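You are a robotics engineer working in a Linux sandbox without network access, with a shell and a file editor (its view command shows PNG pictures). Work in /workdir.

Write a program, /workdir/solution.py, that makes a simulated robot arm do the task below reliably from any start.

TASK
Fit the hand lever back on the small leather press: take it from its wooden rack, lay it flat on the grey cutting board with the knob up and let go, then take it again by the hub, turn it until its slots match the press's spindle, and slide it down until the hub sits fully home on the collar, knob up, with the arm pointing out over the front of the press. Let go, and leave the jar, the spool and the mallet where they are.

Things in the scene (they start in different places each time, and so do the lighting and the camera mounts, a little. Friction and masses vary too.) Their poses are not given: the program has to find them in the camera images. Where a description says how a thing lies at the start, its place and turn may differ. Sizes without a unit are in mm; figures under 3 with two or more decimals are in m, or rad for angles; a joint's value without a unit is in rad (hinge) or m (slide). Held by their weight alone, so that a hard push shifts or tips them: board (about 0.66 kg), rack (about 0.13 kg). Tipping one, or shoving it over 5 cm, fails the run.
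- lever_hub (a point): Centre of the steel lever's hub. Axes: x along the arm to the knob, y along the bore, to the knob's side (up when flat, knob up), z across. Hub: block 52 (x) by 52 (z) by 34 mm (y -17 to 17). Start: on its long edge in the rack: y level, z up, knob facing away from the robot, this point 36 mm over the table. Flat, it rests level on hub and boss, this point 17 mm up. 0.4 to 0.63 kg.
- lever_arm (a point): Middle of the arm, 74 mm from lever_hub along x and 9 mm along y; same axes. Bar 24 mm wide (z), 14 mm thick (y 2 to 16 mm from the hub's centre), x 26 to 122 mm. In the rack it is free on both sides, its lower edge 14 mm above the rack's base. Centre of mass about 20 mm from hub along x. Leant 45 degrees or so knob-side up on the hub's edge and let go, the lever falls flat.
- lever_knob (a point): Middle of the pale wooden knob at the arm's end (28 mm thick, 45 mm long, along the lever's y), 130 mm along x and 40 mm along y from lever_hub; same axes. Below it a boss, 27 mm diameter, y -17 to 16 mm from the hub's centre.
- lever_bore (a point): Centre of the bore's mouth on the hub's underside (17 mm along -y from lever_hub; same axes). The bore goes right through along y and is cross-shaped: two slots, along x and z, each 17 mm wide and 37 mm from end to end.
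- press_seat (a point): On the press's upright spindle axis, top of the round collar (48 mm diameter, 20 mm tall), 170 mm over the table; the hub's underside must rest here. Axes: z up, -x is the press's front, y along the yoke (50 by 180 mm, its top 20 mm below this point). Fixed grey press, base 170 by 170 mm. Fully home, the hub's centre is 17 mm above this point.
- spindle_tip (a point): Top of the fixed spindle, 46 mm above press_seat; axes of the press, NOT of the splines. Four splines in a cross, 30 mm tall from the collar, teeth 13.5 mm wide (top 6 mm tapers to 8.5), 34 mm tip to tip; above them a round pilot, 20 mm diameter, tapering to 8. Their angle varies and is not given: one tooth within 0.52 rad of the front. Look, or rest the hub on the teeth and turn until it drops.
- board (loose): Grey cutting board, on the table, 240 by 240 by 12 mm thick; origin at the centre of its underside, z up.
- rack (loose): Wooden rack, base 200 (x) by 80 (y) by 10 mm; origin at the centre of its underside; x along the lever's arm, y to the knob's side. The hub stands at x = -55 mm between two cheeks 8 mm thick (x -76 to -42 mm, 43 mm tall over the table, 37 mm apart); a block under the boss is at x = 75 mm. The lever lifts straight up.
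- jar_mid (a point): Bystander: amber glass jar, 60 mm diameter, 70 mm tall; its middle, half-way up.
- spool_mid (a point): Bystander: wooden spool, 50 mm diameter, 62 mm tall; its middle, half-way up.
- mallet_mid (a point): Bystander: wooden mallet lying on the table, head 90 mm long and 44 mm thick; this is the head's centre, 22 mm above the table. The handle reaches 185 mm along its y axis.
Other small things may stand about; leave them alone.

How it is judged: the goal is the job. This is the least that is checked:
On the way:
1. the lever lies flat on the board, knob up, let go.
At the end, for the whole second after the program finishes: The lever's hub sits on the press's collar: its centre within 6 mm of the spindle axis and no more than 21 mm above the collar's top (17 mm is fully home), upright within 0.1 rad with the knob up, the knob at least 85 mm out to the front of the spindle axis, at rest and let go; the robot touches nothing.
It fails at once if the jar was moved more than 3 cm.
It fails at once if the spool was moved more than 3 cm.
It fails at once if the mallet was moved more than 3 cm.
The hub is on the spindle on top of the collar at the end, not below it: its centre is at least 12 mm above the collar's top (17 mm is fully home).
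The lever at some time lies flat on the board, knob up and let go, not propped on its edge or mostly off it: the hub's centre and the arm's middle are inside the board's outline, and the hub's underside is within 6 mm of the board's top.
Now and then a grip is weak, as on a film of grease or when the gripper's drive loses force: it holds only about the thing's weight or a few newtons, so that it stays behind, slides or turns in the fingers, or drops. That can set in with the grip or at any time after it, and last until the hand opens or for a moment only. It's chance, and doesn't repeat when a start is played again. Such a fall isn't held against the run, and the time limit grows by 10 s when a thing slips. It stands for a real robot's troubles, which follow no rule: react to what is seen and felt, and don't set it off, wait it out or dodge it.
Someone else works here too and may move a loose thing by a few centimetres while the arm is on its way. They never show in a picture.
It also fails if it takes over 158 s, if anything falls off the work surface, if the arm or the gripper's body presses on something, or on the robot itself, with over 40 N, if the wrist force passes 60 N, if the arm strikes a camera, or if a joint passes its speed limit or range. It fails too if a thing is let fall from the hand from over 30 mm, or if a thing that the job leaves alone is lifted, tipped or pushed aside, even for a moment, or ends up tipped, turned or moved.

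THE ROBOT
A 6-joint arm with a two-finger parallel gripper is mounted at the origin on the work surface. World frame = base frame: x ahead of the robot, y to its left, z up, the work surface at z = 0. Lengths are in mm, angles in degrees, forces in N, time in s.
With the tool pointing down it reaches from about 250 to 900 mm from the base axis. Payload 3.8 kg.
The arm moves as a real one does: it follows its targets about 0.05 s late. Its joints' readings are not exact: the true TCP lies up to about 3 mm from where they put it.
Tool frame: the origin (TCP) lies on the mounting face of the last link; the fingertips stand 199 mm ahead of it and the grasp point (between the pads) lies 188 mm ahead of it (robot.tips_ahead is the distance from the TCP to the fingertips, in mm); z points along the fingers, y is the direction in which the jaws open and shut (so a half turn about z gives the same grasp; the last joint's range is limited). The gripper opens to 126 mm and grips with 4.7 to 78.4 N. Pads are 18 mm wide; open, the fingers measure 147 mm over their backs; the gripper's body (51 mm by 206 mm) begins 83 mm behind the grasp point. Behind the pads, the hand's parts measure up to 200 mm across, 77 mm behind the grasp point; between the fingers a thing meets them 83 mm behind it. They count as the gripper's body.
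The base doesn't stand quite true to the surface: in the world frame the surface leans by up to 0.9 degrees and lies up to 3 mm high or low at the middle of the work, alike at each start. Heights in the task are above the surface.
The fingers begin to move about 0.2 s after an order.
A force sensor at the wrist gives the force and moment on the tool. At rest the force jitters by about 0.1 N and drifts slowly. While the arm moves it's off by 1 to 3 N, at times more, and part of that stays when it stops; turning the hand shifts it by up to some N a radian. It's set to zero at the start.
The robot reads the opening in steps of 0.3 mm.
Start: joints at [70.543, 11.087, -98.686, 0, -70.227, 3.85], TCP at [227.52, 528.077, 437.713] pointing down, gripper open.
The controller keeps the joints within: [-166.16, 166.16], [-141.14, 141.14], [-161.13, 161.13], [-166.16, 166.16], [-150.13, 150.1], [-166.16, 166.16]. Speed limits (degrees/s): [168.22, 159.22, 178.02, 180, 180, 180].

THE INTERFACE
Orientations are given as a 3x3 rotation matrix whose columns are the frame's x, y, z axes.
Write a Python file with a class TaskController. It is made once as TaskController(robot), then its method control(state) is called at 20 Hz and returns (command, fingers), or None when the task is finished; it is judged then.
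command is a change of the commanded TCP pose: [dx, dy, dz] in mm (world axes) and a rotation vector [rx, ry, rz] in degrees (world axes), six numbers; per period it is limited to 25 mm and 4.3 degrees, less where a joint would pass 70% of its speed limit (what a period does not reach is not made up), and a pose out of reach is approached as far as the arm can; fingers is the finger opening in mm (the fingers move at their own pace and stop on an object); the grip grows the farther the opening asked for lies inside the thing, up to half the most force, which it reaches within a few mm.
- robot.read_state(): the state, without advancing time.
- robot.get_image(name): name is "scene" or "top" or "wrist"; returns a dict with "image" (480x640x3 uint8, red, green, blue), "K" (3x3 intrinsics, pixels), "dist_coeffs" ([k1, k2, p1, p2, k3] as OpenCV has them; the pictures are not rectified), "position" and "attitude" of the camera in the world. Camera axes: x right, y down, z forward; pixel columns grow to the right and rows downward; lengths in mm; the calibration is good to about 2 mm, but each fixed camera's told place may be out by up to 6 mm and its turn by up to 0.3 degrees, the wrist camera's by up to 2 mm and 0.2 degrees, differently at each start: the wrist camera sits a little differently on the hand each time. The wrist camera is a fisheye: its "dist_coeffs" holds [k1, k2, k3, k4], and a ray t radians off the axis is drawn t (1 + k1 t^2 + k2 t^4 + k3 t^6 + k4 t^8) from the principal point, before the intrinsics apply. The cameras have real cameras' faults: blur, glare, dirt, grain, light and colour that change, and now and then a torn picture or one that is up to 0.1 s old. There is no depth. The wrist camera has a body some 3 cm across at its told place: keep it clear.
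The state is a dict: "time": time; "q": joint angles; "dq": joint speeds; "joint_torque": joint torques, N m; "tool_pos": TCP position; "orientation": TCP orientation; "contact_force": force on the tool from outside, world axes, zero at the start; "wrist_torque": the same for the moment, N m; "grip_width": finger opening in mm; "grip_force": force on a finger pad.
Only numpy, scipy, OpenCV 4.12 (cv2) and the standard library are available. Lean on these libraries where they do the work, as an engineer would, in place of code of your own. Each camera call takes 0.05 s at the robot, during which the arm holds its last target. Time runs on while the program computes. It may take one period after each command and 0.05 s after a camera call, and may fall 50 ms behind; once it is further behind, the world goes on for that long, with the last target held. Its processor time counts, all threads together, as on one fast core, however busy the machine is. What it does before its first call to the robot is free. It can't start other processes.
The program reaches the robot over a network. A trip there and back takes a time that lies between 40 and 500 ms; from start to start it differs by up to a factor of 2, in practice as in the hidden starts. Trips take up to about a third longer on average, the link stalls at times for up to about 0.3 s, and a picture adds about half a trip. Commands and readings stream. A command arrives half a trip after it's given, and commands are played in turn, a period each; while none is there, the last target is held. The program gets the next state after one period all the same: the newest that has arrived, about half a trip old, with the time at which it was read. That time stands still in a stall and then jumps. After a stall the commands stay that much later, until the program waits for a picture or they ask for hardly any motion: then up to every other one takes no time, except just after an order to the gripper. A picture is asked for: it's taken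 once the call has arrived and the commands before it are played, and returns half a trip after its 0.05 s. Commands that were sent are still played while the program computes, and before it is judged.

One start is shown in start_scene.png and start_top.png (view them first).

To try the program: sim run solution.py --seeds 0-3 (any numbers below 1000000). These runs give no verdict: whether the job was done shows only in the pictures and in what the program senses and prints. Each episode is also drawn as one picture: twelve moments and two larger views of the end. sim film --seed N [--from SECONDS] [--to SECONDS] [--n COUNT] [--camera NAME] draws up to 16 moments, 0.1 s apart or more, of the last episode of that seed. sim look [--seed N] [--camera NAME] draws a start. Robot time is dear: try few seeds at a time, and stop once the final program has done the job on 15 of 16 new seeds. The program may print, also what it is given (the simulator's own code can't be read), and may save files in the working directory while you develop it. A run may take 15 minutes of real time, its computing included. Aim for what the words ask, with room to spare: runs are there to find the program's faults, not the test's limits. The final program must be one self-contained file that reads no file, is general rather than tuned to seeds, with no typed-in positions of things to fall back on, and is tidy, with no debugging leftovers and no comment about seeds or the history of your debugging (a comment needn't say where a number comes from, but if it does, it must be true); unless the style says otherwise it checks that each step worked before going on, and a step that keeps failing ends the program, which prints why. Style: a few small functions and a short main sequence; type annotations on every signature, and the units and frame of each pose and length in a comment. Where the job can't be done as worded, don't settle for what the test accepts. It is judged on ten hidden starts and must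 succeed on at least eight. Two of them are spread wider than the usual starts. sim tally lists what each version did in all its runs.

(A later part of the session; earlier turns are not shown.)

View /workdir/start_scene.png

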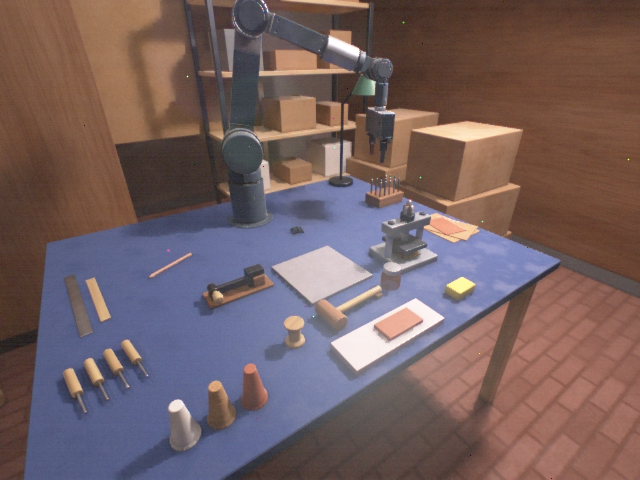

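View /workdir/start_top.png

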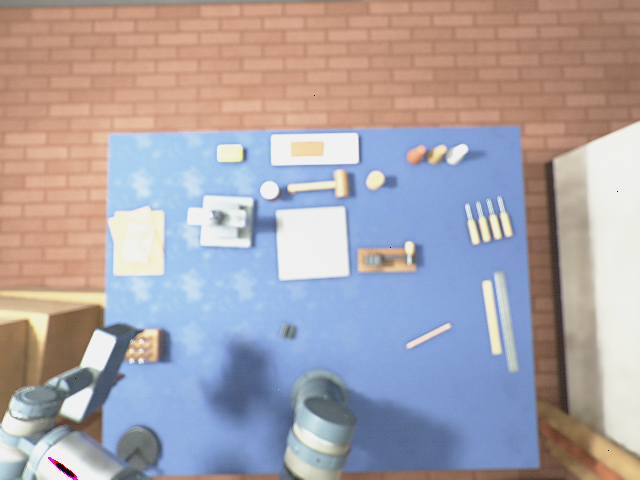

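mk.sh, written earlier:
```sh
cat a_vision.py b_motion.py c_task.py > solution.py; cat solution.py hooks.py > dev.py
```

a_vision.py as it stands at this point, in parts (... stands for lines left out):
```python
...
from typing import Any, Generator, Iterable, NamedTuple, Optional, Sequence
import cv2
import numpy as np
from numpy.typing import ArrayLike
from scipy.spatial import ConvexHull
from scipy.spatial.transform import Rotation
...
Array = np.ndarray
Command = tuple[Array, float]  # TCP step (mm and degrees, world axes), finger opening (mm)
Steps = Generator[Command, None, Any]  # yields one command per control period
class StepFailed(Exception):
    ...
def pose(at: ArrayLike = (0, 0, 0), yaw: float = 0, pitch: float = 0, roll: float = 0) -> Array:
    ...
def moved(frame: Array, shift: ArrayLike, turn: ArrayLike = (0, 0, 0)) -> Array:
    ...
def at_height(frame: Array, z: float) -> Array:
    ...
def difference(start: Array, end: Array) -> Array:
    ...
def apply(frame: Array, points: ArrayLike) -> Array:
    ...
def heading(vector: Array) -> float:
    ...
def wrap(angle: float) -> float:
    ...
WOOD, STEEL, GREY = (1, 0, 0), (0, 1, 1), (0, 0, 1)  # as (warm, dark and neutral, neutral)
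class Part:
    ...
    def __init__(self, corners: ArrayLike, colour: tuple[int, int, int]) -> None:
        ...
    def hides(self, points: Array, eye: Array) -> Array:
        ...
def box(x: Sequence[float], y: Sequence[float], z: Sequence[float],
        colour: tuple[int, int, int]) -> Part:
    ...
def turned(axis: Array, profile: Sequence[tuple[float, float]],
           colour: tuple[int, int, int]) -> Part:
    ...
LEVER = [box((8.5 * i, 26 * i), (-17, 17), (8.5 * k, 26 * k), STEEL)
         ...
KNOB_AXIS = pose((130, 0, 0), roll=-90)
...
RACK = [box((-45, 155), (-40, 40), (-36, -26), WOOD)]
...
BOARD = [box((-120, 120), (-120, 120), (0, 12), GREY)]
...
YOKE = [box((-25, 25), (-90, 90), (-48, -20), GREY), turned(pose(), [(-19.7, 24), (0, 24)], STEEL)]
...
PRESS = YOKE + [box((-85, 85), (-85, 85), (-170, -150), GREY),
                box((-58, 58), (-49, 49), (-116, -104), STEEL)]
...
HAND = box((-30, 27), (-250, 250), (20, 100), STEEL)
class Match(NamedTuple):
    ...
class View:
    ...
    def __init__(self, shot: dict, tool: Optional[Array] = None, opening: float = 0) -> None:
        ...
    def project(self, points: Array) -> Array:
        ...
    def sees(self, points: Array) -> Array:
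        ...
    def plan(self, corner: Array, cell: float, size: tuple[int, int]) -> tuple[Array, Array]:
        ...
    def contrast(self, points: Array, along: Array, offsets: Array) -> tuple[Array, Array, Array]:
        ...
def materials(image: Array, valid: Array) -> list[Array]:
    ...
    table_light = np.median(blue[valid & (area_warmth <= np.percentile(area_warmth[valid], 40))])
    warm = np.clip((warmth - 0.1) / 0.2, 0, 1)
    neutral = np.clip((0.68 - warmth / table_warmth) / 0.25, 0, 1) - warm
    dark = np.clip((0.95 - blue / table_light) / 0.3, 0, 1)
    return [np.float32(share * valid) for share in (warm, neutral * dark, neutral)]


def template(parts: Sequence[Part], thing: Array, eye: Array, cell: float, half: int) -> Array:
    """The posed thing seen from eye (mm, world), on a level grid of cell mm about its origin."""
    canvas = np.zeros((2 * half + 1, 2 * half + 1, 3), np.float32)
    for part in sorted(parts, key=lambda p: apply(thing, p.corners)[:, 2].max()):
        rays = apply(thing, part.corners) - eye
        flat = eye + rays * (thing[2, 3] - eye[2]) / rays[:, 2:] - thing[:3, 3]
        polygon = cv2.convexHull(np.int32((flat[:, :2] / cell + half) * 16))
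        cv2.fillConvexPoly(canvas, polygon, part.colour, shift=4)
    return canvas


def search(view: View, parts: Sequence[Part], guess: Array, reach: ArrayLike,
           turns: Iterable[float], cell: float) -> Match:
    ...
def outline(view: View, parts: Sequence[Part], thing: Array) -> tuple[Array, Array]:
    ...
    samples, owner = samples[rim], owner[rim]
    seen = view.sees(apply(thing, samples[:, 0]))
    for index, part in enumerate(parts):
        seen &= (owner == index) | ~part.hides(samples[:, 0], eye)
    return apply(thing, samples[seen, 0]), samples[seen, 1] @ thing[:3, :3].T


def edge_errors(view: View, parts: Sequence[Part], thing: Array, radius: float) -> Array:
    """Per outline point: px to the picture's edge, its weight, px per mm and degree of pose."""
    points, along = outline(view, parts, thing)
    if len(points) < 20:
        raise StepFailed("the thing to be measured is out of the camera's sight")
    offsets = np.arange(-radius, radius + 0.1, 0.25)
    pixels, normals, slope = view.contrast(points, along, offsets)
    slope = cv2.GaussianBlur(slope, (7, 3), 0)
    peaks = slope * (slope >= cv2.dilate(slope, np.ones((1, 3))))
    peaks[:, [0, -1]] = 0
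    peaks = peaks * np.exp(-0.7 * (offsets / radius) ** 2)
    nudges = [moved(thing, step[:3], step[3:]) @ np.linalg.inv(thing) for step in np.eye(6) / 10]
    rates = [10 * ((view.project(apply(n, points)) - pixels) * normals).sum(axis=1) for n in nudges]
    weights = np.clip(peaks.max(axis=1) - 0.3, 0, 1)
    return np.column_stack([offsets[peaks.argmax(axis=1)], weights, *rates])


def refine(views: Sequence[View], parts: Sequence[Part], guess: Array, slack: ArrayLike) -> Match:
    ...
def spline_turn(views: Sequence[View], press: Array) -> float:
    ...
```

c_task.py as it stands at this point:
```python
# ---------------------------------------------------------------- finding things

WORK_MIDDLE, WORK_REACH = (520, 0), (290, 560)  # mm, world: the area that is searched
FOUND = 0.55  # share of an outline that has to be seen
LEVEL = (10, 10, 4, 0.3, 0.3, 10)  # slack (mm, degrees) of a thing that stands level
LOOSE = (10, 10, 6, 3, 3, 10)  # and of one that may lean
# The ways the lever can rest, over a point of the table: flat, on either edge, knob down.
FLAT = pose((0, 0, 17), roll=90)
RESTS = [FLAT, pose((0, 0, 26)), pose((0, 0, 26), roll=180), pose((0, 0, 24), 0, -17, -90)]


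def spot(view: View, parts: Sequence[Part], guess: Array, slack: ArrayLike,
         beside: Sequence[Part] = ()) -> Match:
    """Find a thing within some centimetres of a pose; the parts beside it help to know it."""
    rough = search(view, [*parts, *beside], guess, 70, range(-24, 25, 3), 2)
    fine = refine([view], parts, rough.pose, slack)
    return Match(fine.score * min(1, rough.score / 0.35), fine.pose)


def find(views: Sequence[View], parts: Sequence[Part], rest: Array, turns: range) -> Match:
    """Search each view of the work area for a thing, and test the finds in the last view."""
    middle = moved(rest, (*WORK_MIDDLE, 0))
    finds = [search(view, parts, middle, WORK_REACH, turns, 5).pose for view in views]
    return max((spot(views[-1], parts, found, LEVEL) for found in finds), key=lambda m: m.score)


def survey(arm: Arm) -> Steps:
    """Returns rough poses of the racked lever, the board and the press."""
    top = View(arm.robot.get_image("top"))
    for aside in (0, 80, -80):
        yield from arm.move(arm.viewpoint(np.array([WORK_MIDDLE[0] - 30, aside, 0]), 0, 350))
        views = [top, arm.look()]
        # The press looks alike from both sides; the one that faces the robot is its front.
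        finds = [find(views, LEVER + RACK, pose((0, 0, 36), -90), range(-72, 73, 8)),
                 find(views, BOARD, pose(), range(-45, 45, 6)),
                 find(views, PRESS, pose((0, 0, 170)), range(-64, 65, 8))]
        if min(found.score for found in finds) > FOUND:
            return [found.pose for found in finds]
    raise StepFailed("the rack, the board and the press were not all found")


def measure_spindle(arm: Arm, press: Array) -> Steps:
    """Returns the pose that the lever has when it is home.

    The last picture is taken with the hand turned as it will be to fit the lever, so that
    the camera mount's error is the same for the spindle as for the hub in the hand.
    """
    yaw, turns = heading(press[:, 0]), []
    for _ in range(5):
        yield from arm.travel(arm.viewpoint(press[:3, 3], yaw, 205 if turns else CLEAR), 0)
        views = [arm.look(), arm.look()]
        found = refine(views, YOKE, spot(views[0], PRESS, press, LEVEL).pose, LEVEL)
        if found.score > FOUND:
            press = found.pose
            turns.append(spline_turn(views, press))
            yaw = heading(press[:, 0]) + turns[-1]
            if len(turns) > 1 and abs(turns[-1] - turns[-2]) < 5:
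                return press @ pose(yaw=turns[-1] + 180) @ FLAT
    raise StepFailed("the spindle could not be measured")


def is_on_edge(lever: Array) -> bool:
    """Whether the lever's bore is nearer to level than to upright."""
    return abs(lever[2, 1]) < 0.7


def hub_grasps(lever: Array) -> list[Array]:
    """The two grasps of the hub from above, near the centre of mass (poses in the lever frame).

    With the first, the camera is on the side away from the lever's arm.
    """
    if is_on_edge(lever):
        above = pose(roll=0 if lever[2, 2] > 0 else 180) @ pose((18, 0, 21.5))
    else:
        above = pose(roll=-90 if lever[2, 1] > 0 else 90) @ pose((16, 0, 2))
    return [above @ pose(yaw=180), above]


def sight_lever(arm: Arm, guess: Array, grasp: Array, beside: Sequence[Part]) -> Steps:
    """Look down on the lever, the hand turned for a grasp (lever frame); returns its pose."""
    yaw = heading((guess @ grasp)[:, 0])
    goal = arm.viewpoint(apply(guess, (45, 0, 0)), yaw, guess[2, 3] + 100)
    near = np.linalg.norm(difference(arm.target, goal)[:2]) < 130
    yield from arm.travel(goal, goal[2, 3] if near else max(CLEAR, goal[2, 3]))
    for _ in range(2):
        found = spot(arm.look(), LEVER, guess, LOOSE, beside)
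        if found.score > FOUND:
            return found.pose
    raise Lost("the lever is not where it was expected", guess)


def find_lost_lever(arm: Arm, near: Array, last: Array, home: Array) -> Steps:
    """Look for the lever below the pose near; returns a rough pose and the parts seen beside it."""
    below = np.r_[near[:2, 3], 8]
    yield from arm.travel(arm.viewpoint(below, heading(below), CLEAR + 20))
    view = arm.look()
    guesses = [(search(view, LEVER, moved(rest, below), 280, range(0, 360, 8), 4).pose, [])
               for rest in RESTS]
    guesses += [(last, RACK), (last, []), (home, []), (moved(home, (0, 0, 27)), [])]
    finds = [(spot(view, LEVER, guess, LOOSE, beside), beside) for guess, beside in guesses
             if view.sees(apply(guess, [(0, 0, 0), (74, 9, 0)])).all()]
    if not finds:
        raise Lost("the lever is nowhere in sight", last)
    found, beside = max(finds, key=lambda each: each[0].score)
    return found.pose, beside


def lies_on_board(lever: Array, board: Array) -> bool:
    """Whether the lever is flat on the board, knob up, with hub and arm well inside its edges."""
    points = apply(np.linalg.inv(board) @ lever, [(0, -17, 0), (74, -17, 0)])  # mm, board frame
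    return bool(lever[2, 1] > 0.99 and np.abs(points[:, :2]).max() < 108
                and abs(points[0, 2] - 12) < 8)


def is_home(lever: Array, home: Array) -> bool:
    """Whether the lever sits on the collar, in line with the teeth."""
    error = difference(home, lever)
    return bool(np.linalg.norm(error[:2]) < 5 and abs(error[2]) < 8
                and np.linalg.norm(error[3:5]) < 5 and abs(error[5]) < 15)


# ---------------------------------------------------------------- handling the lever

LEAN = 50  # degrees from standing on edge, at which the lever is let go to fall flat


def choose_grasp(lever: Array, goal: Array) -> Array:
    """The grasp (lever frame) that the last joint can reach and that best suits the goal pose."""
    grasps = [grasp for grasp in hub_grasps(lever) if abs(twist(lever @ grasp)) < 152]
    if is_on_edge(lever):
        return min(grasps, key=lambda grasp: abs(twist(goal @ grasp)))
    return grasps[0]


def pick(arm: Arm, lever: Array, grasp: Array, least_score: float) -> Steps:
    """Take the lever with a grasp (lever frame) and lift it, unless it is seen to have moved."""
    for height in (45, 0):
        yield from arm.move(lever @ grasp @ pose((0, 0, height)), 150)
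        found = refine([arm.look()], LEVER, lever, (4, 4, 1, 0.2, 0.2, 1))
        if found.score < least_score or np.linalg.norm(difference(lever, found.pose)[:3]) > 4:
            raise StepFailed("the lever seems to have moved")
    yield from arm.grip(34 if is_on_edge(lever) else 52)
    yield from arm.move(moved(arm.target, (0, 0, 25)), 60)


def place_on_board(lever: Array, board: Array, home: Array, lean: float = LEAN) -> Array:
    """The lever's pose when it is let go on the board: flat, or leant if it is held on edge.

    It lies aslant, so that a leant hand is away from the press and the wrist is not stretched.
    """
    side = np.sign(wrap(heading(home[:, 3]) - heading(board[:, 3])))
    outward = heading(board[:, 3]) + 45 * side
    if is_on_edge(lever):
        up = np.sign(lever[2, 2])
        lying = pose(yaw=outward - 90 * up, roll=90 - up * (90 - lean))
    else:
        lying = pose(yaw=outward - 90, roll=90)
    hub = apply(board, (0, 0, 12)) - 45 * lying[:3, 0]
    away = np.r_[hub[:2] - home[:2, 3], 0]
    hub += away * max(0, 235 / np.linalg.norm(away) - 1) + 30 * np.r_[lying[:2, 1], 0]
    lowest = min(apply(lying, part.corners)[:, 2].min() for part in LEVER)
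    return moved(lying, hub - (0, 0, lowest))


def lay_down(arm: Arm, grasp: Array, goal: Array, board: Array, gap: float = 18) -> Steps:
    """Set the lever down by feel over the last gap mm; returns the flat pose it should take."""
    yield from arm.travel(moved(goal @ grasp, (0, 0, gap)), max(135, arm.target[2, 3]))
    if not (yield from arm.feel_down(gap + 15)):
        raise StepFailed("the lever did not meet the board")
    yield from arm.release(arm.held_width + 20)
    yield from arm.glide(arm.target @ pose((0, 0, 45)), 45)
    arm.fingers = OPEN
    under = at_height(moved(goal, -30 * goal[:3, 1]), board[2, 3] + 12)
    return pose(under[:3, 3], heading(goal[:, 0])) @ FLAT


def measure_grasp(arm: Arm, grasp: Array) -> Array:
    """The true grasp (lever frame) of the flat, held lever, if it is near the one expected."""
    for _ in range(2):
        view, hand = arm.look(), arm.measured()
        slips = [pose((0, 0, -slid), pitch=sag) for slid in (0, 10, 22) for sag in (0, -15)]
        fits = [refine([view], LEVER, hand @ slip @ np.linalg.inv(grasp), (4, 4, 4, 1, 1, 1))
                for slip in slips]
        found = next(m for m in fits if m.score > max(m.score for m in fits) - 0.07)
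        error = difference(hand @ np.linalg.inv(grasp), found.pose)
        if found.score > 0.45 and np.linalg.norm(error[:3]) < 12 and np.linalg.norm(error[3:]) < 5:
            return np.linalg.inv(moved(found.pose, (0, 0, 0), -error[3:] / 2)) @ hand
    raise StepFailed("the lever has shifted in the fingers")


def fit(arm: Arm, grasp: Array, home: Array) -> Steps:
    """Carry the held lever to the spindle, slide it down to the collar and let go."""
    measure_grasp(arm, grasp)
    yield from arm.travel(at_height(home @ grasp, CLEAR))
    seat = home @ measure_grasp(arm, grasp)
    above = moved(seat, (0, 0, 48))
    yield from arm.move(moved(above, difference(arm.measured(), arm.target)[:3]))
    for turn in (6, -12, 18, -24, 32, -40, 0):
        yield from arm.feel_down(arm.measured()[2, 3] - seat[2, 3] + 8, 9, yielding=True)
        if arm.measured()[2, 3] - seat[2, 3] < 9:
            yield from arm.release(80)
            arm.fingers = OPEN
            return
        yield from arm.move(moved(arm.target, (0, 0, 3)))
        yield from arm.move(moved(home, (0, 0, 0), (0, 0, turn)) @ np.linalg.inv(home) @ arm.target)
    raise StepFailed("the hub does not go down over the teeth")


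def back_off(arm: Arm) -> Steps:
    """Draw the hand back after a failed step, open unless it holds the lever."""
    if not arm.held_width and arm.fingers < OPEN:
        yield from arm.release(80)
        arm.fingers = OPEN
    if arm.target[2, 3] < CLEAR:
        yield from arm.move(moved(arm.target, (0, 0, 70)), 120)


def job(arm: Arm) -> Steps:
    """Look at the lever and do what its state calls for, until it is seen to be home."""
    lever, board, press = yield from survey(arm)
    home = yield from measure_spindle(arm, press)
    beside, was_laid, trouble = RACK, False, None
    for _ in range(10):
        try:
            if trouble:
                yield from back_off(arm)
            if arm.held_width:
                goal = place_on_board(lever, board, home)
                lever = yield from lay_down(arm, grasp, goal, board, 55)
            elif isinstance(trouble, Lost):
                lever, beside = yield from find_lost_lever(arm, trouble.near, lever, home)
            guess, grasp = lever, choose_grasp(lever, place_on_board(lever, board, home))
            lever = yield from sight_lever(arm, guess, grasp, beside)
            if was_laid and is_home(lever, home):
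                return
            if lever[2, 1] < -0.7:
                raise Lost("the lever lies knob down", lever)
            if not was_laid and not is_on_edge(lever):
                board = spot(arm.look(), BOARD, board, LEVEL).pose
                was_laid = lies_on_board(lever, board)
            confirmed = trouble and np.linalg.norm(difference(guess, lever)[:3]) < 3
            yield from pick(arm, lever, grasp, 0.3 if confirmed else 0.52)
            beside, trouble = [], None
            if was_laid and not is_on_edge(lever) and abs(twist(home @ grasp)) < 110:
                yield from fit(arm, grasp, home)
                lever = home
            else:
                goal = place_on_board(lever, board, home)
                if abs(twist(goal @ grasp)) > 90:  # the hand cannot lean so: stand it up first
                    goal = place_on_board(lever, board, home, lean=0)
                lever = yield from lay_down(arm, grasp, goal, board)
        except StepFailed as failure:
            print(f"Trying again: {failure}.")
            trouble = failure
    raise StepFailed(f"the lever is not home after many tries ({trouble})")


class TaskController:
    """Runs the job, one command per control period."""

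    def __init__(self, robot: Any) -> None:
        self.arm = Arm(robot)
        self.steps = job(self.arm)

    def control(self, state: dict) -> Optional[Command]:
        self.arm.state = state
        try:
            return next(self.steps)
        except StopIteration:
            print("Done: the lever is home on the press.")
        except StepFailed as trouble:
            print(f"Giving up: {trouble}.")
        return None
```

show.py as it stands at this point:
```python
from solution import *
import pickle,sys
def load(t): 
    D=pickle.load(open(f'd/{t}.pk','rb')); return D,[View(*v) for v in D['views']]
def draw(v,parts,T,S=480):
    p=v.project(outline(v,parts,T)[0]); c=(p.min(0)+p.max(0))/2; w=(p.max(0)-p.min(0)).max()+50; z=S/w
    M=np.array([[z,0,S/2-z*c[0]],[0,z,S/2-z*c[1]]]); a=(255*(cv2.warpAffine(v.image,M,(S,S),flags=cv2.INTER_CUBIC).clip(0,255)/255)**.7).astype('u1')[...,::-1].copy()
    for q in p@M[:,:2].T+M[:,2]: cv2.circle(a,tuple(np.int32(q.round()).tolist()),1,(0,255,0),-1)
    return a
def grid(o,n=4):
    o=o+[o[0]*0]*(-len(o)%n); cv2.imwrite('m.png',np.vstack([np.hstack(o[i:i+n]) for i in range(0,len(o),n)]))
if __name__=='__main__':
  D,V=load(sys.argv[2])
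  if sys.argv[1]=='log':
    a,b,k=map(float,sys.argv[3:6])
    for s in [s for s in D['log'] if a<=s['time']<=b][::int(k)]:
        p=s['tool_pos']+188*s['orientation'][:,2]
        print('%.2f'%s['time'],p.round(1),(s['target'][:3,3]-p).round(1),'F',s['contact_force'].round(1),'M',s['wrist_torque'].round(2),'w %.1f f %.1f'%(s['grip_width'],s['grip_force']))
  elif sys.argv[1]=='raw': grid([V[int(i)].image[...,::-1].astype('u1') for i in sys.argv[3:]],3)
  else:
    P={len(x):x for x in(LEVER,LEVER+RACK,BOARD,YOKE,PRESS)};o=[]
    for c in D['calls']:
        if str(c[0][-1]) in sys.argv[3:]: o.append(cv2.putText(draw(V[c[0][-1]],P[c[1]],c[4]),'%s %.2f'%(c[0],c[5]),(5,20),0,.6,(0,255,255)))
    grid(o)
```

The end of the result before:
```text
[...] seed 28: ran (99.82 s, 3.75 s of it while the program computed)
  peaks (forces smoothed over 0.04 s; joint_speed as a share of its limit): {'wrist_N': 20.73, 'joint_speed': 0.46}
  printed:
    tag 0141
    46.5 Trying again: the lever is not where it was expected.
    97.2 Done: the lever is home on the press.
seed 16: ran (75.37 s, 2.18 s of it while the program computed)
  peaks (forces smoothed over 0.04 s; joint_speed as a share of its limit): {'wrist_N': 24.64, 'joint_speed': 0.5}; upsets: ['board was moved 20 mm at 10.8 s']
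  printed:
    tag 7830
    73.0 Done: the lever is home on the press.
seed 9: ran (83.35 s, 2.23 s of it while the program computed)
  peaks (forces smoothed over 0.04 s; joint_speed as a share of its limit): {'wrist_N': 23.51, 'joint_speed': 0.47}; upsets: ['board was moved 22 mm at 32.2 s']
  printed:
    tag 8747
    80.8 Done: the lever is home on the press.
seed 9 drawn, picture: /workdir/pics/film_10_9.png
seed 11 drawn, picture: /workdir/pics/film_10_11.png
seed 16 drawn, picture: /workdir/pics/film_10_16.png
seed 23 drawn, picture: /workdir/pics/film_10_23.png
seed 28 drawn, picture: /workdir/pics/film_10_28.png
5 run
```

```bash
cd /workdir; cat d/5434.txt; sed -n '/< lay_down/,/> fit/p' d/0141.txt; python3 - <<'E'
from show import *
o=[]
for t,ii in(('5434',(1,2,3)),('0141',(9,11,12))):
    D,V=load(t);o+=[V[i].image[...,::-1].astype('u1') for i in ii]
grid(o,3)
E
```

View /workdir/m.png

```text
0.5 v-1 > survey
4.0 v1   search 0.30 460.0 -140.0 36.0 / -98.0 0.0 0.0
4.0 v1   search 0.54 465.0 -140.0 36.0 / -98.0 0.0 0.0
4.0 v1   search 0.73 470.0 -138.0 36.0 / -101.0 0.0 0.0
4.0 v1   refine 0.93 470.4 -135.1 36.8 / -101.5 -0.1 -0.0
4.0 v1   search 0.72 469.0 -138.0 36.0 / -101.0 0.0 0.0
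4.0 v1   refine 0.93 470.4 -135.0 36.8 / -101.5 -0.1 -0.0
4.0 v1   search 0.67 505.0 120.0 0.0 / 21.0 0.0 0.0
4.0 v1   search 0.80 510.0 115.0 0.0 / 21.0 0.0 0.0
4.0 v1   search 0.86 511.0 114.0 0.0 / 21.0 0.0 0.0
4.0 v1   refine 1.00 511.2 115.0 -1.5 / 19.5 0.0 0.0
4.0 v1   search 0.86 512.0 115.0 0.0 / 21.0 0.0 0.0
4.0 v1   refine 1.00 511.2 115.0 -1.4 / 19.5 0.0 0.0
4.0 v1   search 0.13 230.0 535.0 170.0 / 16.0 0.0 0.0
4.0 v1   search 0.26 540.0 285.0 170.0 / -8.0 0.0 0.0
4.0 v1   search 0.05 300.0 595.0 170.0 / 13.0 0.0 0.0
4.0 v1   refine 0.11 295.9 596.4 170.6 / 15.3 0.0 -0.0
4.0 v1   search 0.25 546.0 355.0 170.0 / -11.0 0.0 0.0
4.0 v1   refine 0.56 542.5 360.9 167.9 / -15.3 0.1 -0.0
6.8 v2   search 0.30 460.0 -140.0 36.0 / -98.0 0.0 0.0
6.8 v2   search 0.53 475.0 -135.0 36.0 / -106.0 0.0 0.0
6.8 v2   search 0.67 468.0 -138.0 36.0 / -101.0 0.0 0.0
6.8 v2   refine 0.95 470.2 -134.4 37.7 / -101.3 -0.1 0.0
6.8 v2   search 0.64 469.0 -137.0 36.0 / -100.0 0.0 0.0
6.8 v2   refine 0.94 470.2 -133.6 38.5 / -101.2 -0.1 0.0
6.8 v2   search 0.67 505.0 120.0 0.0 / 21.0 0.0 0.0
6.8 v2   search 0.81 510.0 115.0 0.0 / 21.0 0.0 0.0
6.8 v2   search 0.86 511.0 114.0 0.0 / 21.0 0.0 0.0
6.8 v2   refine 1.00 511.6 115.0 -1.2 / 19.7 0.0 0.0
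6.8 v2   search 0.86 512.0 115.0 0.0 / 21.0 0.0 0.0
6.8 v2   refine 1.00 511.6 115.0 -1.2 / 19.6 0.0 0.0
6.8 v2   search 0.13 230.0 535.0 170.0 / 16.0 0.0 0.0
6.8 v2   search 0.27 540.0 270.0 170.0 / 0.0 0.0 0.0
6.8 v2   search 0.04 260.0 605.0 170.0 / 4.0 0.0 0.0
6.8 v2   refine 0.15 260.1 609.0 170.6 / 13.6 0.0 0.0
6.8 v2   search 0.22 528.0 292.0 170.0 / -18.0 0.0 0.0
6.8 v2   refine 0.44 525.8 296.4 169.3 / -15.2 0.0 0.0
10.0 v3   search 0.30 460.0 -140.0 36.0 / -98.0 0.0 0.0
10.0 v3   search 0.54 465.0 -135.0 36.0 / -98.0 0.0 0.0
10.0 v3   search 0.76 470.0 -136.0 36.0 / -101.0 0.0 0.0
10.0 v3   refine 0.90 470.1 -135.0 36.6 / -101.4 -0.0 -0.0
10.0 v3   search 0.77 469.0 -137.0 36.0 / -101.0 0.0 0.0
10.0 v3   refine 0.90 470.1 -135.0 36.5 / -101.4 -0.0 -0.0
10.0 v3   search 0.67 505.0 120.0 0.0 / 21.0 0.0 0.0
10.0 v3   search 0.80 510.0 115.0 0.0 / 21.0 0.0 0.0
10.0 v3   search 0.86 511.0 116.0 0.0 / 21.0 0.0 0.0
10.0 v3   refine 1.00 510.8 115.5 -1.7 / 19.6 0.0 0.0
10.0 v3   search 0.85 510.0 115.0 0.0 / 21.0 0.0 0.0
10.0 v3   refine 1.00 510.8 115.4 -1.7 / 19.6 0.0 0.0
10.0 v3   search 0.13 230.0 535.0 170.0 / 16.0 0.0 0.0
10.0 v3   search 0.31 540.0 280.0 170.0 / 0.0 0.0 0.0
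10.0 v3   search 0.05 268.0 589.0 170.0 / -8.0 0.0 0.0
10.0 v3   refine 0.15 273.5 596.4 171.4 / -8.2 -0.0 0.0
10.0 v3   search 0.23 528.0 290.0 170.0 / -15.0 0.0 0.0
10.0 v3   refine 0.52 528.8 295.6 168.8 / -10.9 0.0 0.0
10.0 v3 PRINT Giving up: the rack, the board and the press were not all found.
40.0 v8 < lay_down 412.1 96.2 28.4 / -36.2 0.0 90.0
40.0 v8 > sight_lever
46.5 v9   search 0.52 414.1 98.2 28.4 / -30.2 0.0 90.0
46.5 v9   refine 0.42 414.5 101.1 30.1 / -31.7 -0.6 90.0
46.5 v10   search 0.52 410.1 92.2 28.4 / -27.2 0.0 90.0
46.5 v10   refine 0.42 409.4 93.6 31.6 / -27.4 -0.3 91.0
46.5 v10 PRINT Trying again: the lever is not where it was expected.
50.3 v10 > find_lost_lever
55.1 v11   search 0.59 420.1 104.2 25.0 / -32.0 0.0 90.0
55.1 v11   search 0.37 436.1 116.2 34.0 / -56.0 0.0 0.0
55.1 v11   search 0.32 420.1 84.2 34.0 / -8.0 0.0 180.0
55.1 v11   search 0.39 428.1 104.2 32.0 / -40.0 -17.0 -90.0
55.1 v11   search 0.64 424.1 110.2 25.0 / -35.0 0.0 90.0
55.1 v11   refine 0.80 422.9 111.1 27.9 / -36.0 0.0 89.3
55.1 v11   search 0.41 432.1 110.2 34.0 / -53.0 0.0 0.0
55.1 v11   refine 0.33 428.9 112.1 34.4 / -52.0 -0.2 -0.5
55.1 v11   search 0.33 418.1 78.2 34.0 / -5.0 0.0 180.0
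55.1 v11   refine 0.33 416.0 80.5 33.9 / -5.6 -0.1 179.8
55.1 v11   search 0.45 424.1 104.2 32.0 / -31.0 -17.0 -90.0
55.1 v11   refine 0.72 426.0 108.4 34.0 / -36.3 -16.7 -89.9
55.1 v11   search 0.27 422.1 108.2 28.4 / -33.2 0.0 90.0
55.1 v11   refine 0.79 422.9 111.0 29.1 / -36.0 0.1 89.4
55.1 v11   search 0.63 422.1 108.2 28.4 / -33.2 0.0 90.0
55.1 v11   refine 0.79 422.9 111.0 29.1 / -36.0 0.1 89.4
55.1 v11   search 0.22 553.1 432.3 182.1 / -153.1 -0.6 89.8
55.1 v11   refine 0.41 556.7 434.2 183.4 / -152.4 0.4 91.4
55.1 v11   search 0.20 619.1 404.3 209.1 / -153.1 -0.6 89.8
55.1 v11   refine 0.34 618.2 402.3 209.9 / -153.2 -1.0 88.7
55.1 v11 < find_lost_lever 422.9 111.1 27.9 / -36.0 0.0 89.3; 
55.1 v11 > sight_lever
62.4 v12   search 0.65 418.9 107.1 27.9 / -36.0 0.0 89.3
62.4 v12   refine 0.78 419.4 108.6 30.3 / -36.0 0.5 89.2
62.4 v12 < sight_lever 419.4 108.6 30.3 / -36.0 0.5 89.2
62.4 v13   search 0.77 444.5 67.6 -0.6 / 1.3 0.0 -0.0
62.4 v13   refine 1.00 444.6 67.4 0.2 / 1.2 0.1 0.0
62.4 v13   lies_on_board True
62.4 v13 > pick
66.3 v14   refine 0.78 419.9 108.4 30.1 / -35.9 0.4 89.2
68.6 v15   refine 0.82 420.1 108.3 30.1 / -35.8 0.4 89.2
68.6 v15 > grip
71.0 v15 < grip None
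72.6 v15 < pick None
72.6 v15 > fit
```

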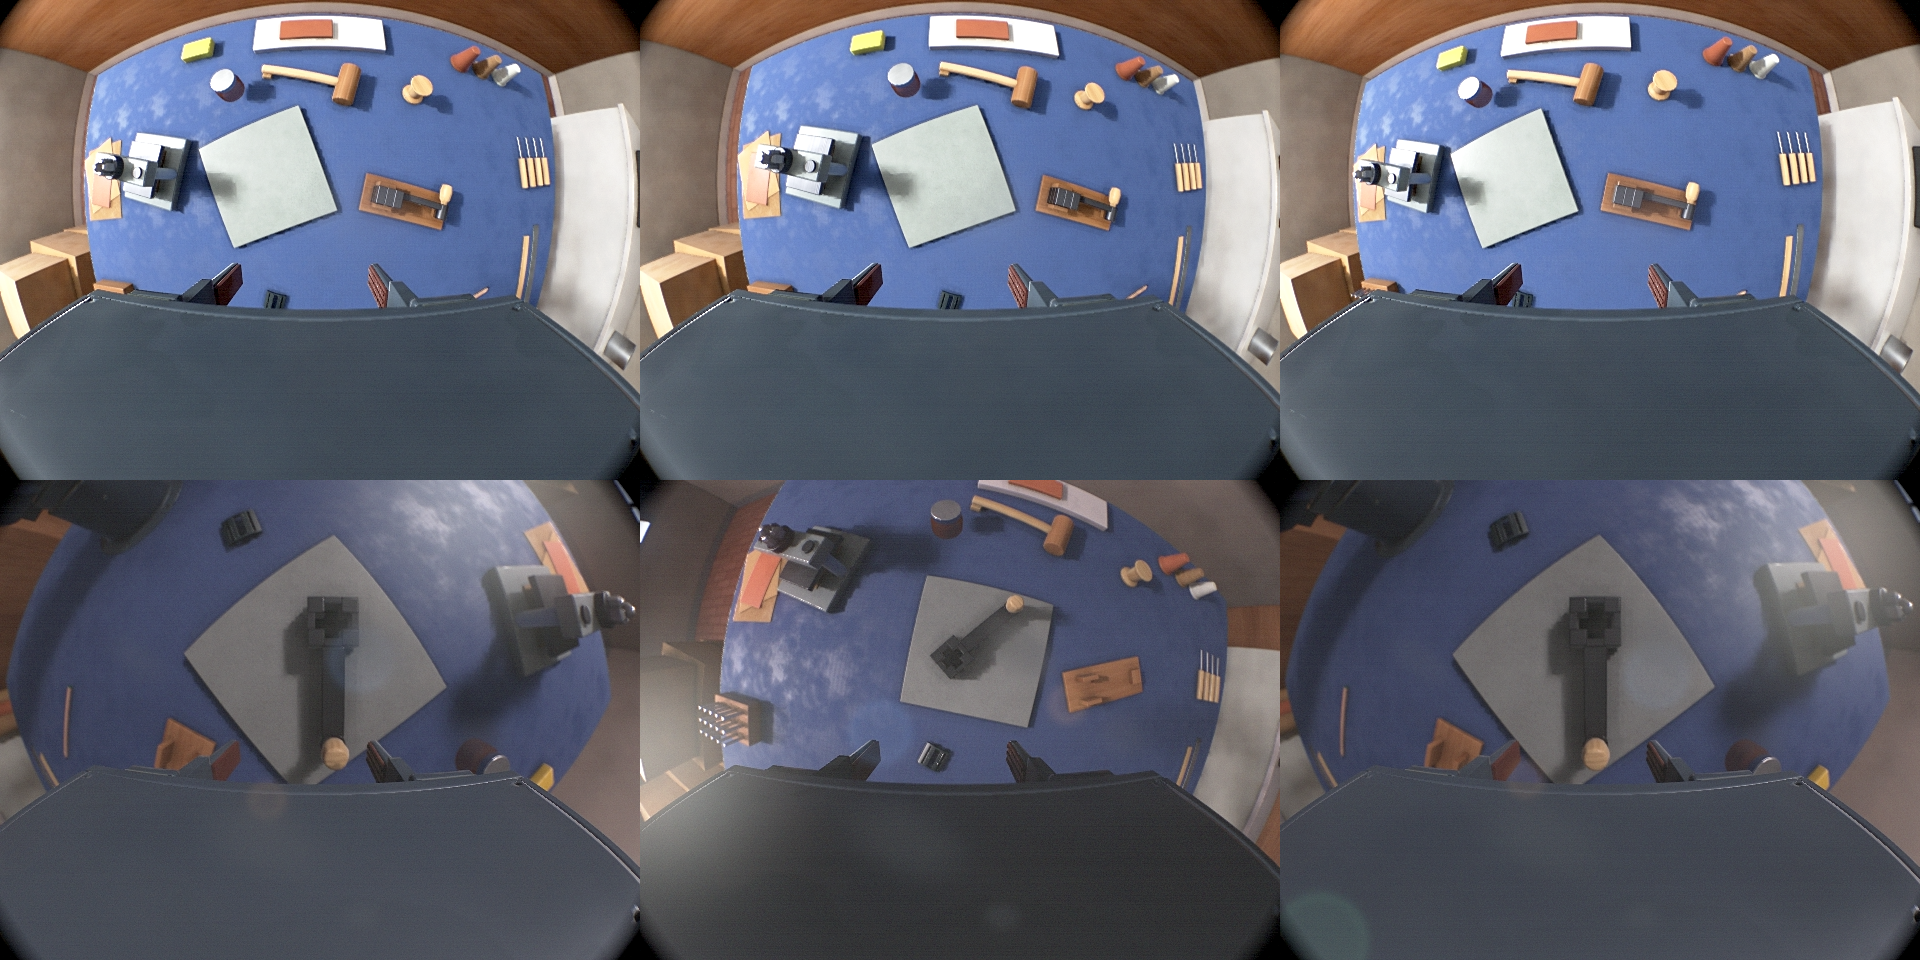

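```bash
cd /workdir; python3 - <<'E'
s=open('a_vision.py').read()
a=s.index('def template(');b=s.index('def edge_errors')
s=s[:a]+'''def edge_directions(image: Array, valid: Array) -> Array:
    """Per pixel, cosine and sine of twice the direction of its edge; near 0 if there is none."""
    dx, dy = (cv2.Sobel(np.sqrt(image), -1, *order, scale=1 / 8) for order in ((1, 0), (0, 1)))
    xx, xy, yy = ((a * b).sum(axis=2) for a, b in ((dx, dx), (dx, dy), (dy, dy)))
    scale = valid / ((xx + yy + cv2.blur(xx + yy, (7, 7))) * 0.7 + 0.03)
    return cv2.GaussianBlur(np.float32(np.dstack([yy - xx, -2 * xy]) * scale[..., None]), (3, 3), 0)


def outline(parts: Sequence[Part], thing: Array, eye: Array) -> tuple[Array, Array]:
    """Edge points of the posed thing that show from eye (mm, world), and the edges' directions."""
    eye = apply(np.linalg.inv(thing), eye)
    samples = np.concatenate([part.samples for part in parts])
    owner = np.repeat(np.arange(len(parts)), [len(part.samples) for part in parts])
    facing = (np.einsum("nfk,nk->nf", samples[:, 2:], eye - samples[:, 0]) > 0).sum(axis=1)
    sharp = (samples[:, 2] * samples[:, 3]).sum(axis=1) < 0.1
    shown = (facing == 1) | (sharp & (facing == 2))
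    for index, part in enumerate(parts):
        others = shown & (owner != index)
        shown[others] = ~part.hides(samples[others, 0], eye)
    return apply(thing, samples[shown, 0]), samples[shown, 1] @ thing[:3, :3].T


def template(parts: Sequence[Part], thing: Array, eye: Array, cell: float,
             half: int) -> tuple[Array, Array]:
    """Materials and edge directions of the posed thing seen from eye (mm, world).

    They are drawn on a level grid of cell mm that reaches half cells from the thing's origin.
    """
    def cells(points: Array) -> Array:
        rays = points - eye
        return (eye + rays * (thing[2, 3] - eye[2]) / rays[:, 2:] - thing[:3, 3])[:, :2] / cell + half

    colours, edges = (np.zeros((2 * half + 1, 2 * half + 1, n), np.float32) for n in (3, 2))
    for part in sorted(parts, key=lambda p: apply(thing, p.corners)[:, 2].max()):
        polygon = cv2.convexHull(np.int32(cells(apply(thing, part.corners)) * 16))
        cv2.fillConvexPoly(colours, polygon, part.colour, shift=4)
    points, along = outline(parts, thing, eye)
    run = (cells(points + along) - cells(points)) @ (1, 1j)
    doubled = run ** 2 / (np.abs(run) + 1e-9) / np.abs(run).sum()
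    column, row = np.int32(cells(points).round()).clip(0, 2 * half).T
    np.add.at(edges, (row, column), np.c_[doubled.real, doubled.imag])
    return colours, edges


def search(view: View, parts: Sequence[Part], guess: Array, reach: ArrayLike,
           turns: Iterable[float], cell: float) -> Match:
    """Best match within reach (mm, world x and y) of a pose, over turns (degrees) about z."""
    channels = (1, 2) if parts[0].colour == GREY else (0, 1)
    half = int(200 / cell)
    margin = np.int32(np.broadcast_to(reach, 2) / cell)
    corner = guess[:3, 3] - np.r_[(margin + half) * cell, 0]
    image, valid = view.plan(corner, cell, tuple((2 * (margin + half) + 1).tolist()))
    best = Match(0.0, guess)
    if not valid.any():
        return best
    seen_colours, seen_edges = materials(image, valid), edge_directions(image, valid)
    for turn in turns:
        thing = moved(guess, (0, 0, 0), (0, 0, turn))
        colours, edges = template(parts, thing, view.camera[:3, 3], cell, half)
        by_colour = []
        for c in (c for c in channels if colours[..., c].any()):
            kernel = colours[..., c] - cv2.blur(colours[..., c], (int(22 / cell) * 2 + 1,) * 2)
            kernel /= (kernel * colours[..., c]).sum()
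            by_colour.append(cv2.matchTemplate(seen_colours[c], kernel, cv2.TM_CCORR))
        by_edges = cv2.matchTemplate(seen_edges, edges, cv2.TM_CCORR)
        scores = np.sqrt(np.mean(by_colour, axis=0).clip(min=0) * by_edges.clip(min=0))
        _, score, _, place = cv2.minMaxLoc(scores)
        if score > best.score:
            best = Match(score, moved(thing, np.r_[(place - margin) * cell, 0]))
    return best


'''+s[b:]
s=s.replace('''    points, along = outline(view, parts, thing)
    if len(points) < 20:
        raise StepFailed("the thing to be measured is out of the camera's sight")
''','''    points, along = outline(parts, thing, view.camera[:3, 3])
    seen = view.sees(points)
    if seen.sum() < 40:
        return np.zeros((1, 8))
    points, along = points[seen], along[seen]
''')
open('a_vision.py','w').write(s)
s=open('c_task.py').read()
a=s.index('def find(');b=s.index('def survey')
s=s[:a]+'''def find(views: Sequence[View], parts: Sequence[Part], rest: Array, turns: range) -> Match:
    """Search each view of the work area for a thing, and test the finds in the last view."""
    finds = []
    for view in views:
        strips = [search(view, parts, moved(rest, (WORK_X, y, 0)), (290, 140), turns, 6)
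                  for y in (-390, -130, 130, 390)]
        finds.append(spot(views[-1], parts, max(strips, key=lambda m: m.score).pose, LEVEL))
    return max(finds, key=lambda m: m.score)


'''+s[b:]
s=s.replace("WORK_MIDDLE, WORK_REACH = (520, 0), (290, 560)  # mm, world: the area that is searched","WORK_X = 520  # mm, world x of the middle of the area that is searched").replace("WORK_MIDDLE[0]","WORK_X").replace("(0, 80, -80)","(0, 200, -200)")
open('c_task.py','w').write(s)
E
sh mk.sh; sed -i 's/outline(v,parts,T)\[0\]/outline(parts,T,v.camera[:3,3])[0]/' show.py
cat > t3.py <<'E'
from show import *
import time,glob
def f(m): return f"{m.score:.2f} {m.pose[:2,3].round()} {heading(m.pose[:,0]):.0f}"
S=((LEVER + RACK, pose((0, 0, 36), -90), range(-72, 73, 8)),(BOARD, pose(), range(-45, 45, 6)),(PRESS, pose((0, 0, 170)), range(-64, 65, 8)))
P={len(x):x for x in(LEVER,LEVER+RACK,BOARD,YOKE,PRESS)}
for t in [g[2:6] for g in sorted(glob.glob('d/*.txt'))]:
    D,V=load(t);t0=time.process_time();print(t,[f(find(V[:2],*s)) for s in S],round(time.process_time()-t0,1))
    for v in V[:2]: print('    ',[f(max([search(v,s[0],moved(s[1],(520,y,0)),(290,140),s[2],6) for y in(-390,-130,130,390)],key=lambda m:m.score)) for s in S])
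    for c in D['calls']:
        if tuple(c[3])==LOOSE:
            b=RACK if abs(c[2][2,2])>.9 and c[0][0]<8 else [];v=V[c[0][0]];g=moved(c[2],(15,-10,0))
            print('   lever',c[0],f(Match(c[5],c[4])),'|',f(search(v,LEVER+b,g,70,range(-24,25,3),2)),'|',f(spot(v,LEVER,g,LOOSE,b)))
E
python3 t3.py
```

```text
0141 ['0.77 [ 435. -155.] -62', '1.00 [448.  70.] 1', '0.79 [574. 429.] -15'] 3.2
     ['0.44 [ 436. -148.] -66', '0.78 [442.  76.] 3', '0.39 [562. 426.] -16']
     ['0.44 [ 436. -154.] -66', '0.73 [448.  64.] 3', '0.23 [562. 414.] -16']
   lever [6] 0.77 [ 436. -156.] -62 | 0.68 [ 436. -157.] -62 | 0.77 [ 436. -156.] -62
   lever [9] 0.42 [414. 101.] -32 | 0.45 [419. 112.] -36 | 0.74 [419. 109.] -36
   lever [10] 0.42 [409.  94.] -27 | 0.43 [419. 112.] -36 | 0.76 [419. 109.] -36
   lever [11] 0.80 [423. 111.] -36 | 0.51 [421. 110.] -35 | 0.79 [423. 111.] -36
   lever [11] 0.33 [429. 112.] -52 | 0.33 [413.  70.] -35 | 0.27 [414.  74.] -35
   lever [11] 0.33 [416.  81.] -6 | 0.24 [415.  80.] -5 | 0.23 [416.  80.] -5
   lever [11] 0.72 [426. 108.] -36 | 0.36 [425. 110.] -37 | 0.71 [426. 108.] -36
   lever [11] 0.79 [423. 111.] -36 | 0.51 [423. 112.] -36 | 0.79 [423. 111.] -36
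   lever [11] 0.79 [423. 111.] -36 | 0.51 [423. 112.] -36 | 0.79 [423. 111.] -36
   lever [11] 0.41 [557. 434.] -152 | 0.22 [584. 450.] -129 | 0.29 [587. 448.] -130
   lever [11] 0.34 [618. 402.] -153 | 0.15 [578. 400.] -141 | 0.14 [581. 400.] -142
   lever [12] 0.78 [419. 109.] -36 | 0.55 [418. 111.] -36 | 0.78 [419. 109.] -36
   lever [18] 0.75 [576. 427.] -177 | 0.45 [574. 428.] -177 | 0.75 [576. 427.] -177
0818 ['0.93 [ 526. -122.] -84', '1.00 [422.  64.] 7', '0.78 [678. 217.] -13'] 3.0
     ['0.45 [ 526. -124.] -82', '0.79 [424.  64.] 9', '0.30 [670. 202.] -16']
     ['0.44 [ 526. -124.] -82', '0.70 [418.  64.] 9', '0.18 [628. 190.] -16']
   lever [6] 0.77 [ 528. -119.] -84 | 0.54 [ 527. -122.] -83 | 0.78 [ 528. -119.] -84
   lever [9] 0.87 [397.  96.] -36 | 0.45 [396.  97.] -36 | 0.86 [397.  96.] -36
   lever [15] 0.79 [680. 215.] 141 | 0.36 [678. 217.] 141 | 0.80 [680. 215.] 141
2862 ['0.87 [595. 280.] -104', '1.00 [524. -73.] -11', '0.86 [ 544. -333.] 3'] 3.0
     ['0.41 [598. 276.] -106', '0.78 [526. -76.] -9', '0.48 [ 544. -342.] 0']
     ['0.32 [592. 268.] -106', '0.73 [526. -70.] -9', '0.40 [ 538. -268.] 8']
   lever [6] 0.84 [594. 276.] -104 | 0.62 [594. 276.] -104 | 0.84 [594. 276.] -104
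   lever [9] 0.85 [562. -49.] -140 | 0.55 [561. -47.] -140 | 0.85 [562. -49.] -140
   lever [15] 0.81 [ 545. -334.] 179 | 0.51 [ 543. -333.] 179 | 0.81 [ 545. -334.] 179
5434 ['0.93 [ 470. -135.] -101', '1.00 [511. 115.] 20', '0.76 [554. 401.] -16'] 3.1
     ['0.34 [ 460. -136.] -98', '0.72 [508. 118.] 21', '0.25 [544. 402.] -16']
     ['0.45 [ 466. -136.] -98', '0.72 [508. 112.] 21', '0.21 [550. 396.] -16']
7431 ['0.81 [460. 287.] -101', '1.00 [517. -74.] -5', '0.82 [ 556. -390.] 16'] 3.1
     ['0.43 [460. 294.] -106', '0.75 [514. -64.] -3', '0.44 [ 544. -384.] 16']
     ['0.41 [454. 288.] -98', '0.71 [514. -70.] -3', '0.36 [ 550. -390.] 16']
   lever [6] 0.79 [460. 283.] -101 | 0.64 [459. 283.] -101 | 0.79 [460. 283.] -101
   lever [9] 0.86 [555. -49.] -139 | 0.56 [554. -51.] -140 | 0.85 [555. -49.] -139
   lever [15] 0.80 [ 556. -389.] -174 | 0.51 [ 553. -388.] -174 | 0.80 [ 556. -389.] -174
7830 ['0.81 [526. 251.] -82', '1.00 [413. -78.] -10', '0.82 [ 636. -221.] -5'] 3.0
     ['0.42 [520. 244.] -82', '0.81 [406. -82.] -9', '0.36 [ 622. -214.] -8']
     ['0.45 [526. 250.] -82', '0.71 [412. -76.] -9', '0.22 [ 628. -214.] -8']
   lever [6] 0.90 [528. 248.] -82 | 0.66 [527. 247.] -82 | 0.90 [528. 248.] -82
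   lever [9] 0.91 [455. -59.] -143 | 0.56 [453. -59.] -143 | 0.91 [455. -59.] -143
   lever [15] 0.83 [ 637. -220.] 154 | 0.49 [ 633. -217.] 154 | 0.83 [ 637. -220.] 154
8747 ['0.77 [493. 284.] -80', '1.00 [478. -93.] -7', '0.83 [ 552. -395.] 10'] 3.1
     ['0.41 [502. 288.] -82', '0.79 [484. -88.] -9', '0.47 [ 550. -390.] 8']
     ['0.36 [496. 288.] -82', '0.78 [478. -94.] -9', '0.41 [ 544. -396.] 8']
   lever [6] 0.88 [493. 283.] -80 | 0.65 [492. 284.] -80 | 0.87 [493. 283.] -80
   lever [9] 0.87 [521. -76.] -143 | 0.55 [520. -75.] -143 | 0.87 [521. -76.] -143
   lever [15] 0.82 [ 551. -393.] 160 | 0.49 [ 549. -391.] 160 | 0.82 [ 551. -393.] 160
8803 ['0.79 [ 598. -154.] -98', '1.00 [419.  41.] 4', '0.78 [464. 323.] -14'] 3.1
     ['0.47 [ 604. -154.] -98', '0.81 [424.  40.] 3', '0.37 [478. 330.] -16']
     ['0.46 [ 598. -154.] -98', '0.81 [418.  40.] 3', '0.24 [478. 342.] -16']
   lever [6] 0.84 [ 599. -153.] -99 | 0.65 [ 599. -154.] -98 | 0.84 [ 599. -153.] -99
   lever [9] 0.84 [390.  71.] -39 | 0.48 [389.  72.] -39 | 0.83 [390.  71.] -39
   lever [15] 0.71 [467. 319.] 162 | 0.50 [463. 321.] 163 | 0.71 [467. 319.] 162
```

```bash
cd /workdir; python3 - <<'E'
s=open('c_task.py').read()
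s=s.replace("rough.score / 0.35","rough.score / 0.3")
s=s.replace('''key=lambda m: m.score).pose, LEVEL))
''','''key=lambda m: m.score).pose, LEVEL))
        if finds[-1].score > 0.72:
            break
''')
s=s.replace('''def sight_lever(arm: Arm, guess: Array, grasp: Array, beside: Sequence[Part]) -> Steps:''','''def clears_press(hand: Array, press: Array) -> bool:
    """Whether the hand can come straight down to a pose of its grasp frame beside the press."""
    body = [(x, y, 77) for x in (-26, 0, 26) for y in np.linspace(-103, 103, 15)]  # mm, grasp frame
    tips = [(x, y, -11) for x in (-9, 9) for y in (-62, 62)]
    x, y, z = apply(np.linalg.inv(press) @ hand, body + tips).T
    in_yoke = (np.abs(x) < 31) & (np.abs(y) < 96) & (z < -12)
    return not (in_yoke | ((np.hypot(x, y) < 30) & (z < 52))).any()


def sight_lever(arm: Arm, guess: Array, grasp: Array, beside: Sequence[Part],
                press: Array) -> Steps:''')
s=s.replace('''    near = np.linalg.norm(difference(arm.target, goal)[:2]) < 130
    yield from arm.travel(goal, goal[2, 3] if near else max(CLEAR, goal[2, 3]))
''','''    if not clears_press(goal, press):
        goal = at_height(goal, CLEAR)
    near = np.linalg.norm(difference(arm.target, goal)[:2]) < 130
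    yield from arm.travel(goal, max(goal[2, 3], arm.target[2, 3] if near else CLEAR))
''')
s=s.replace("sight_lever(arm, guess, grasp, beside)","sight_lever(arm, guess, grasp, beside, press)")
s=s.replace('''def pick(''','''def dodge_press(lever: Array, grasp: Array, press: Array) -> float:
    """The least swing (degrees) about the jaws' axis that keeps a grasp clear of the press."""
    for swing in (0, 15, -15, 30, -30, 42, -42):
        if clears_press(lever @ grasp @ pose(pitch=swing), press):
            return swing
    raise StepFailed("the lever lies too near the press to be taken")


def pick(''')
s=s.replace('''            yield from pick(arm, lever, grasp, 0.3''','''            swing = dodge_press(lever, grasp, press)
            grasp = grasp @ pose(pitch=swing)
            yield from pick(arm, lever, grasp, 0.3''').replace("if was_laid and not is_on_edge(lever) and abs","if was_laid and not (swing or is_on_edge(lever)) and abs")
open('c_task.py','w').write(s)
E
sh mk.sh
cat > inj.sh <<'E'
# usage: inj.sh seed gripindex delay
cat dev.py - > inj_$1.py <<P
_c2=TaskController.control; _I={'n':0,'was':0,'t':0}
def _ctl2(s,st):
    r=_c2(s,st)
    if s.arm.held_width and not _I['was']: _I['n']+=1; _I['t']=0; _I['w']=s.arm.held_width
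    _I['was']=s.arm.held_width; _I['t']+=.05
    if r and _I['n']==$2 and $3<_I['t']<$3+.25: return r[0],_I['w']+1.5
    return r
TaskController.control=_ctl2
P
sim run inj_$1.py --seeds $1
E
sh inj.sh 11 1 2.8; sh inj.sh 31 1 3.8; sh inj.sh 32 2 3.3
```

```text
seed 11: ran (142.38 s, 9.78 s of it while the program computed)
  peaks (forces smoothed over 0.04 s; joint_speed as a share of its limit): {'wrist_N': 28.2, 'joint_speed': 0.7}
  printed:
    tag 5434
    28.8 Trying again: the lever slipped out of the fingers.
    60.1 Trying again: the arm did not reach its target.
    92.0 Trying again: the lever has shifted in the fingers.
    94.4 Trying again: the lever slipped out of the fingers.
    139.8 Done: the lever is home on the press.
seed 11 drawn, picture: /workdir/pics/film_11_11.png
1 run
seed 31: ran (147.22 s, 6.65 s of it while the program computed)
  peaks (forces smoothed over 0.04 s; joint_speed as a share of its limit): {'wrist_N': 37.31, 'joint_speed': 0.41}; upsets: ['board was moved 18 mm at 32.1 s']
  printed:
    tag 0131
    32.4 Trying again: the lever slipped out of the fingers.
    89.1 Trying again: the lever has shifted in the fingers.
    144.5 Done: the lever is home on the press.
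seed 31 drawn, picture: /workdir/pics/film_12_31.png
1 run
seed 32: stopped at 168.01 s: out of time (168.01 s, 21.85 s of it while the program computed)
  peaks (forces smoothed over 0.04 s; joint_speed as a share of its limit): {'wrist_N': 20.16, 'joint_speed': 0.44}
  printed:
    tag 3082
    60.8 Trying again: the lever slipped out of the fingers.
    72.9 Trying again: the lever is not where it was expected.
    88.2 Trying again: the lever is not where it was expected.
    103.7 Trying again: the lever is not where it was expected.
    119.8 Trying again: the lever is not where it was expected.
    135.8 Trying again: the lever is not where it was expected.
    151.8 Trying again: the lever is not where it was expected.
seed 32 drawn, picture: /workdir/pics/film_13_32.png
1 run
```

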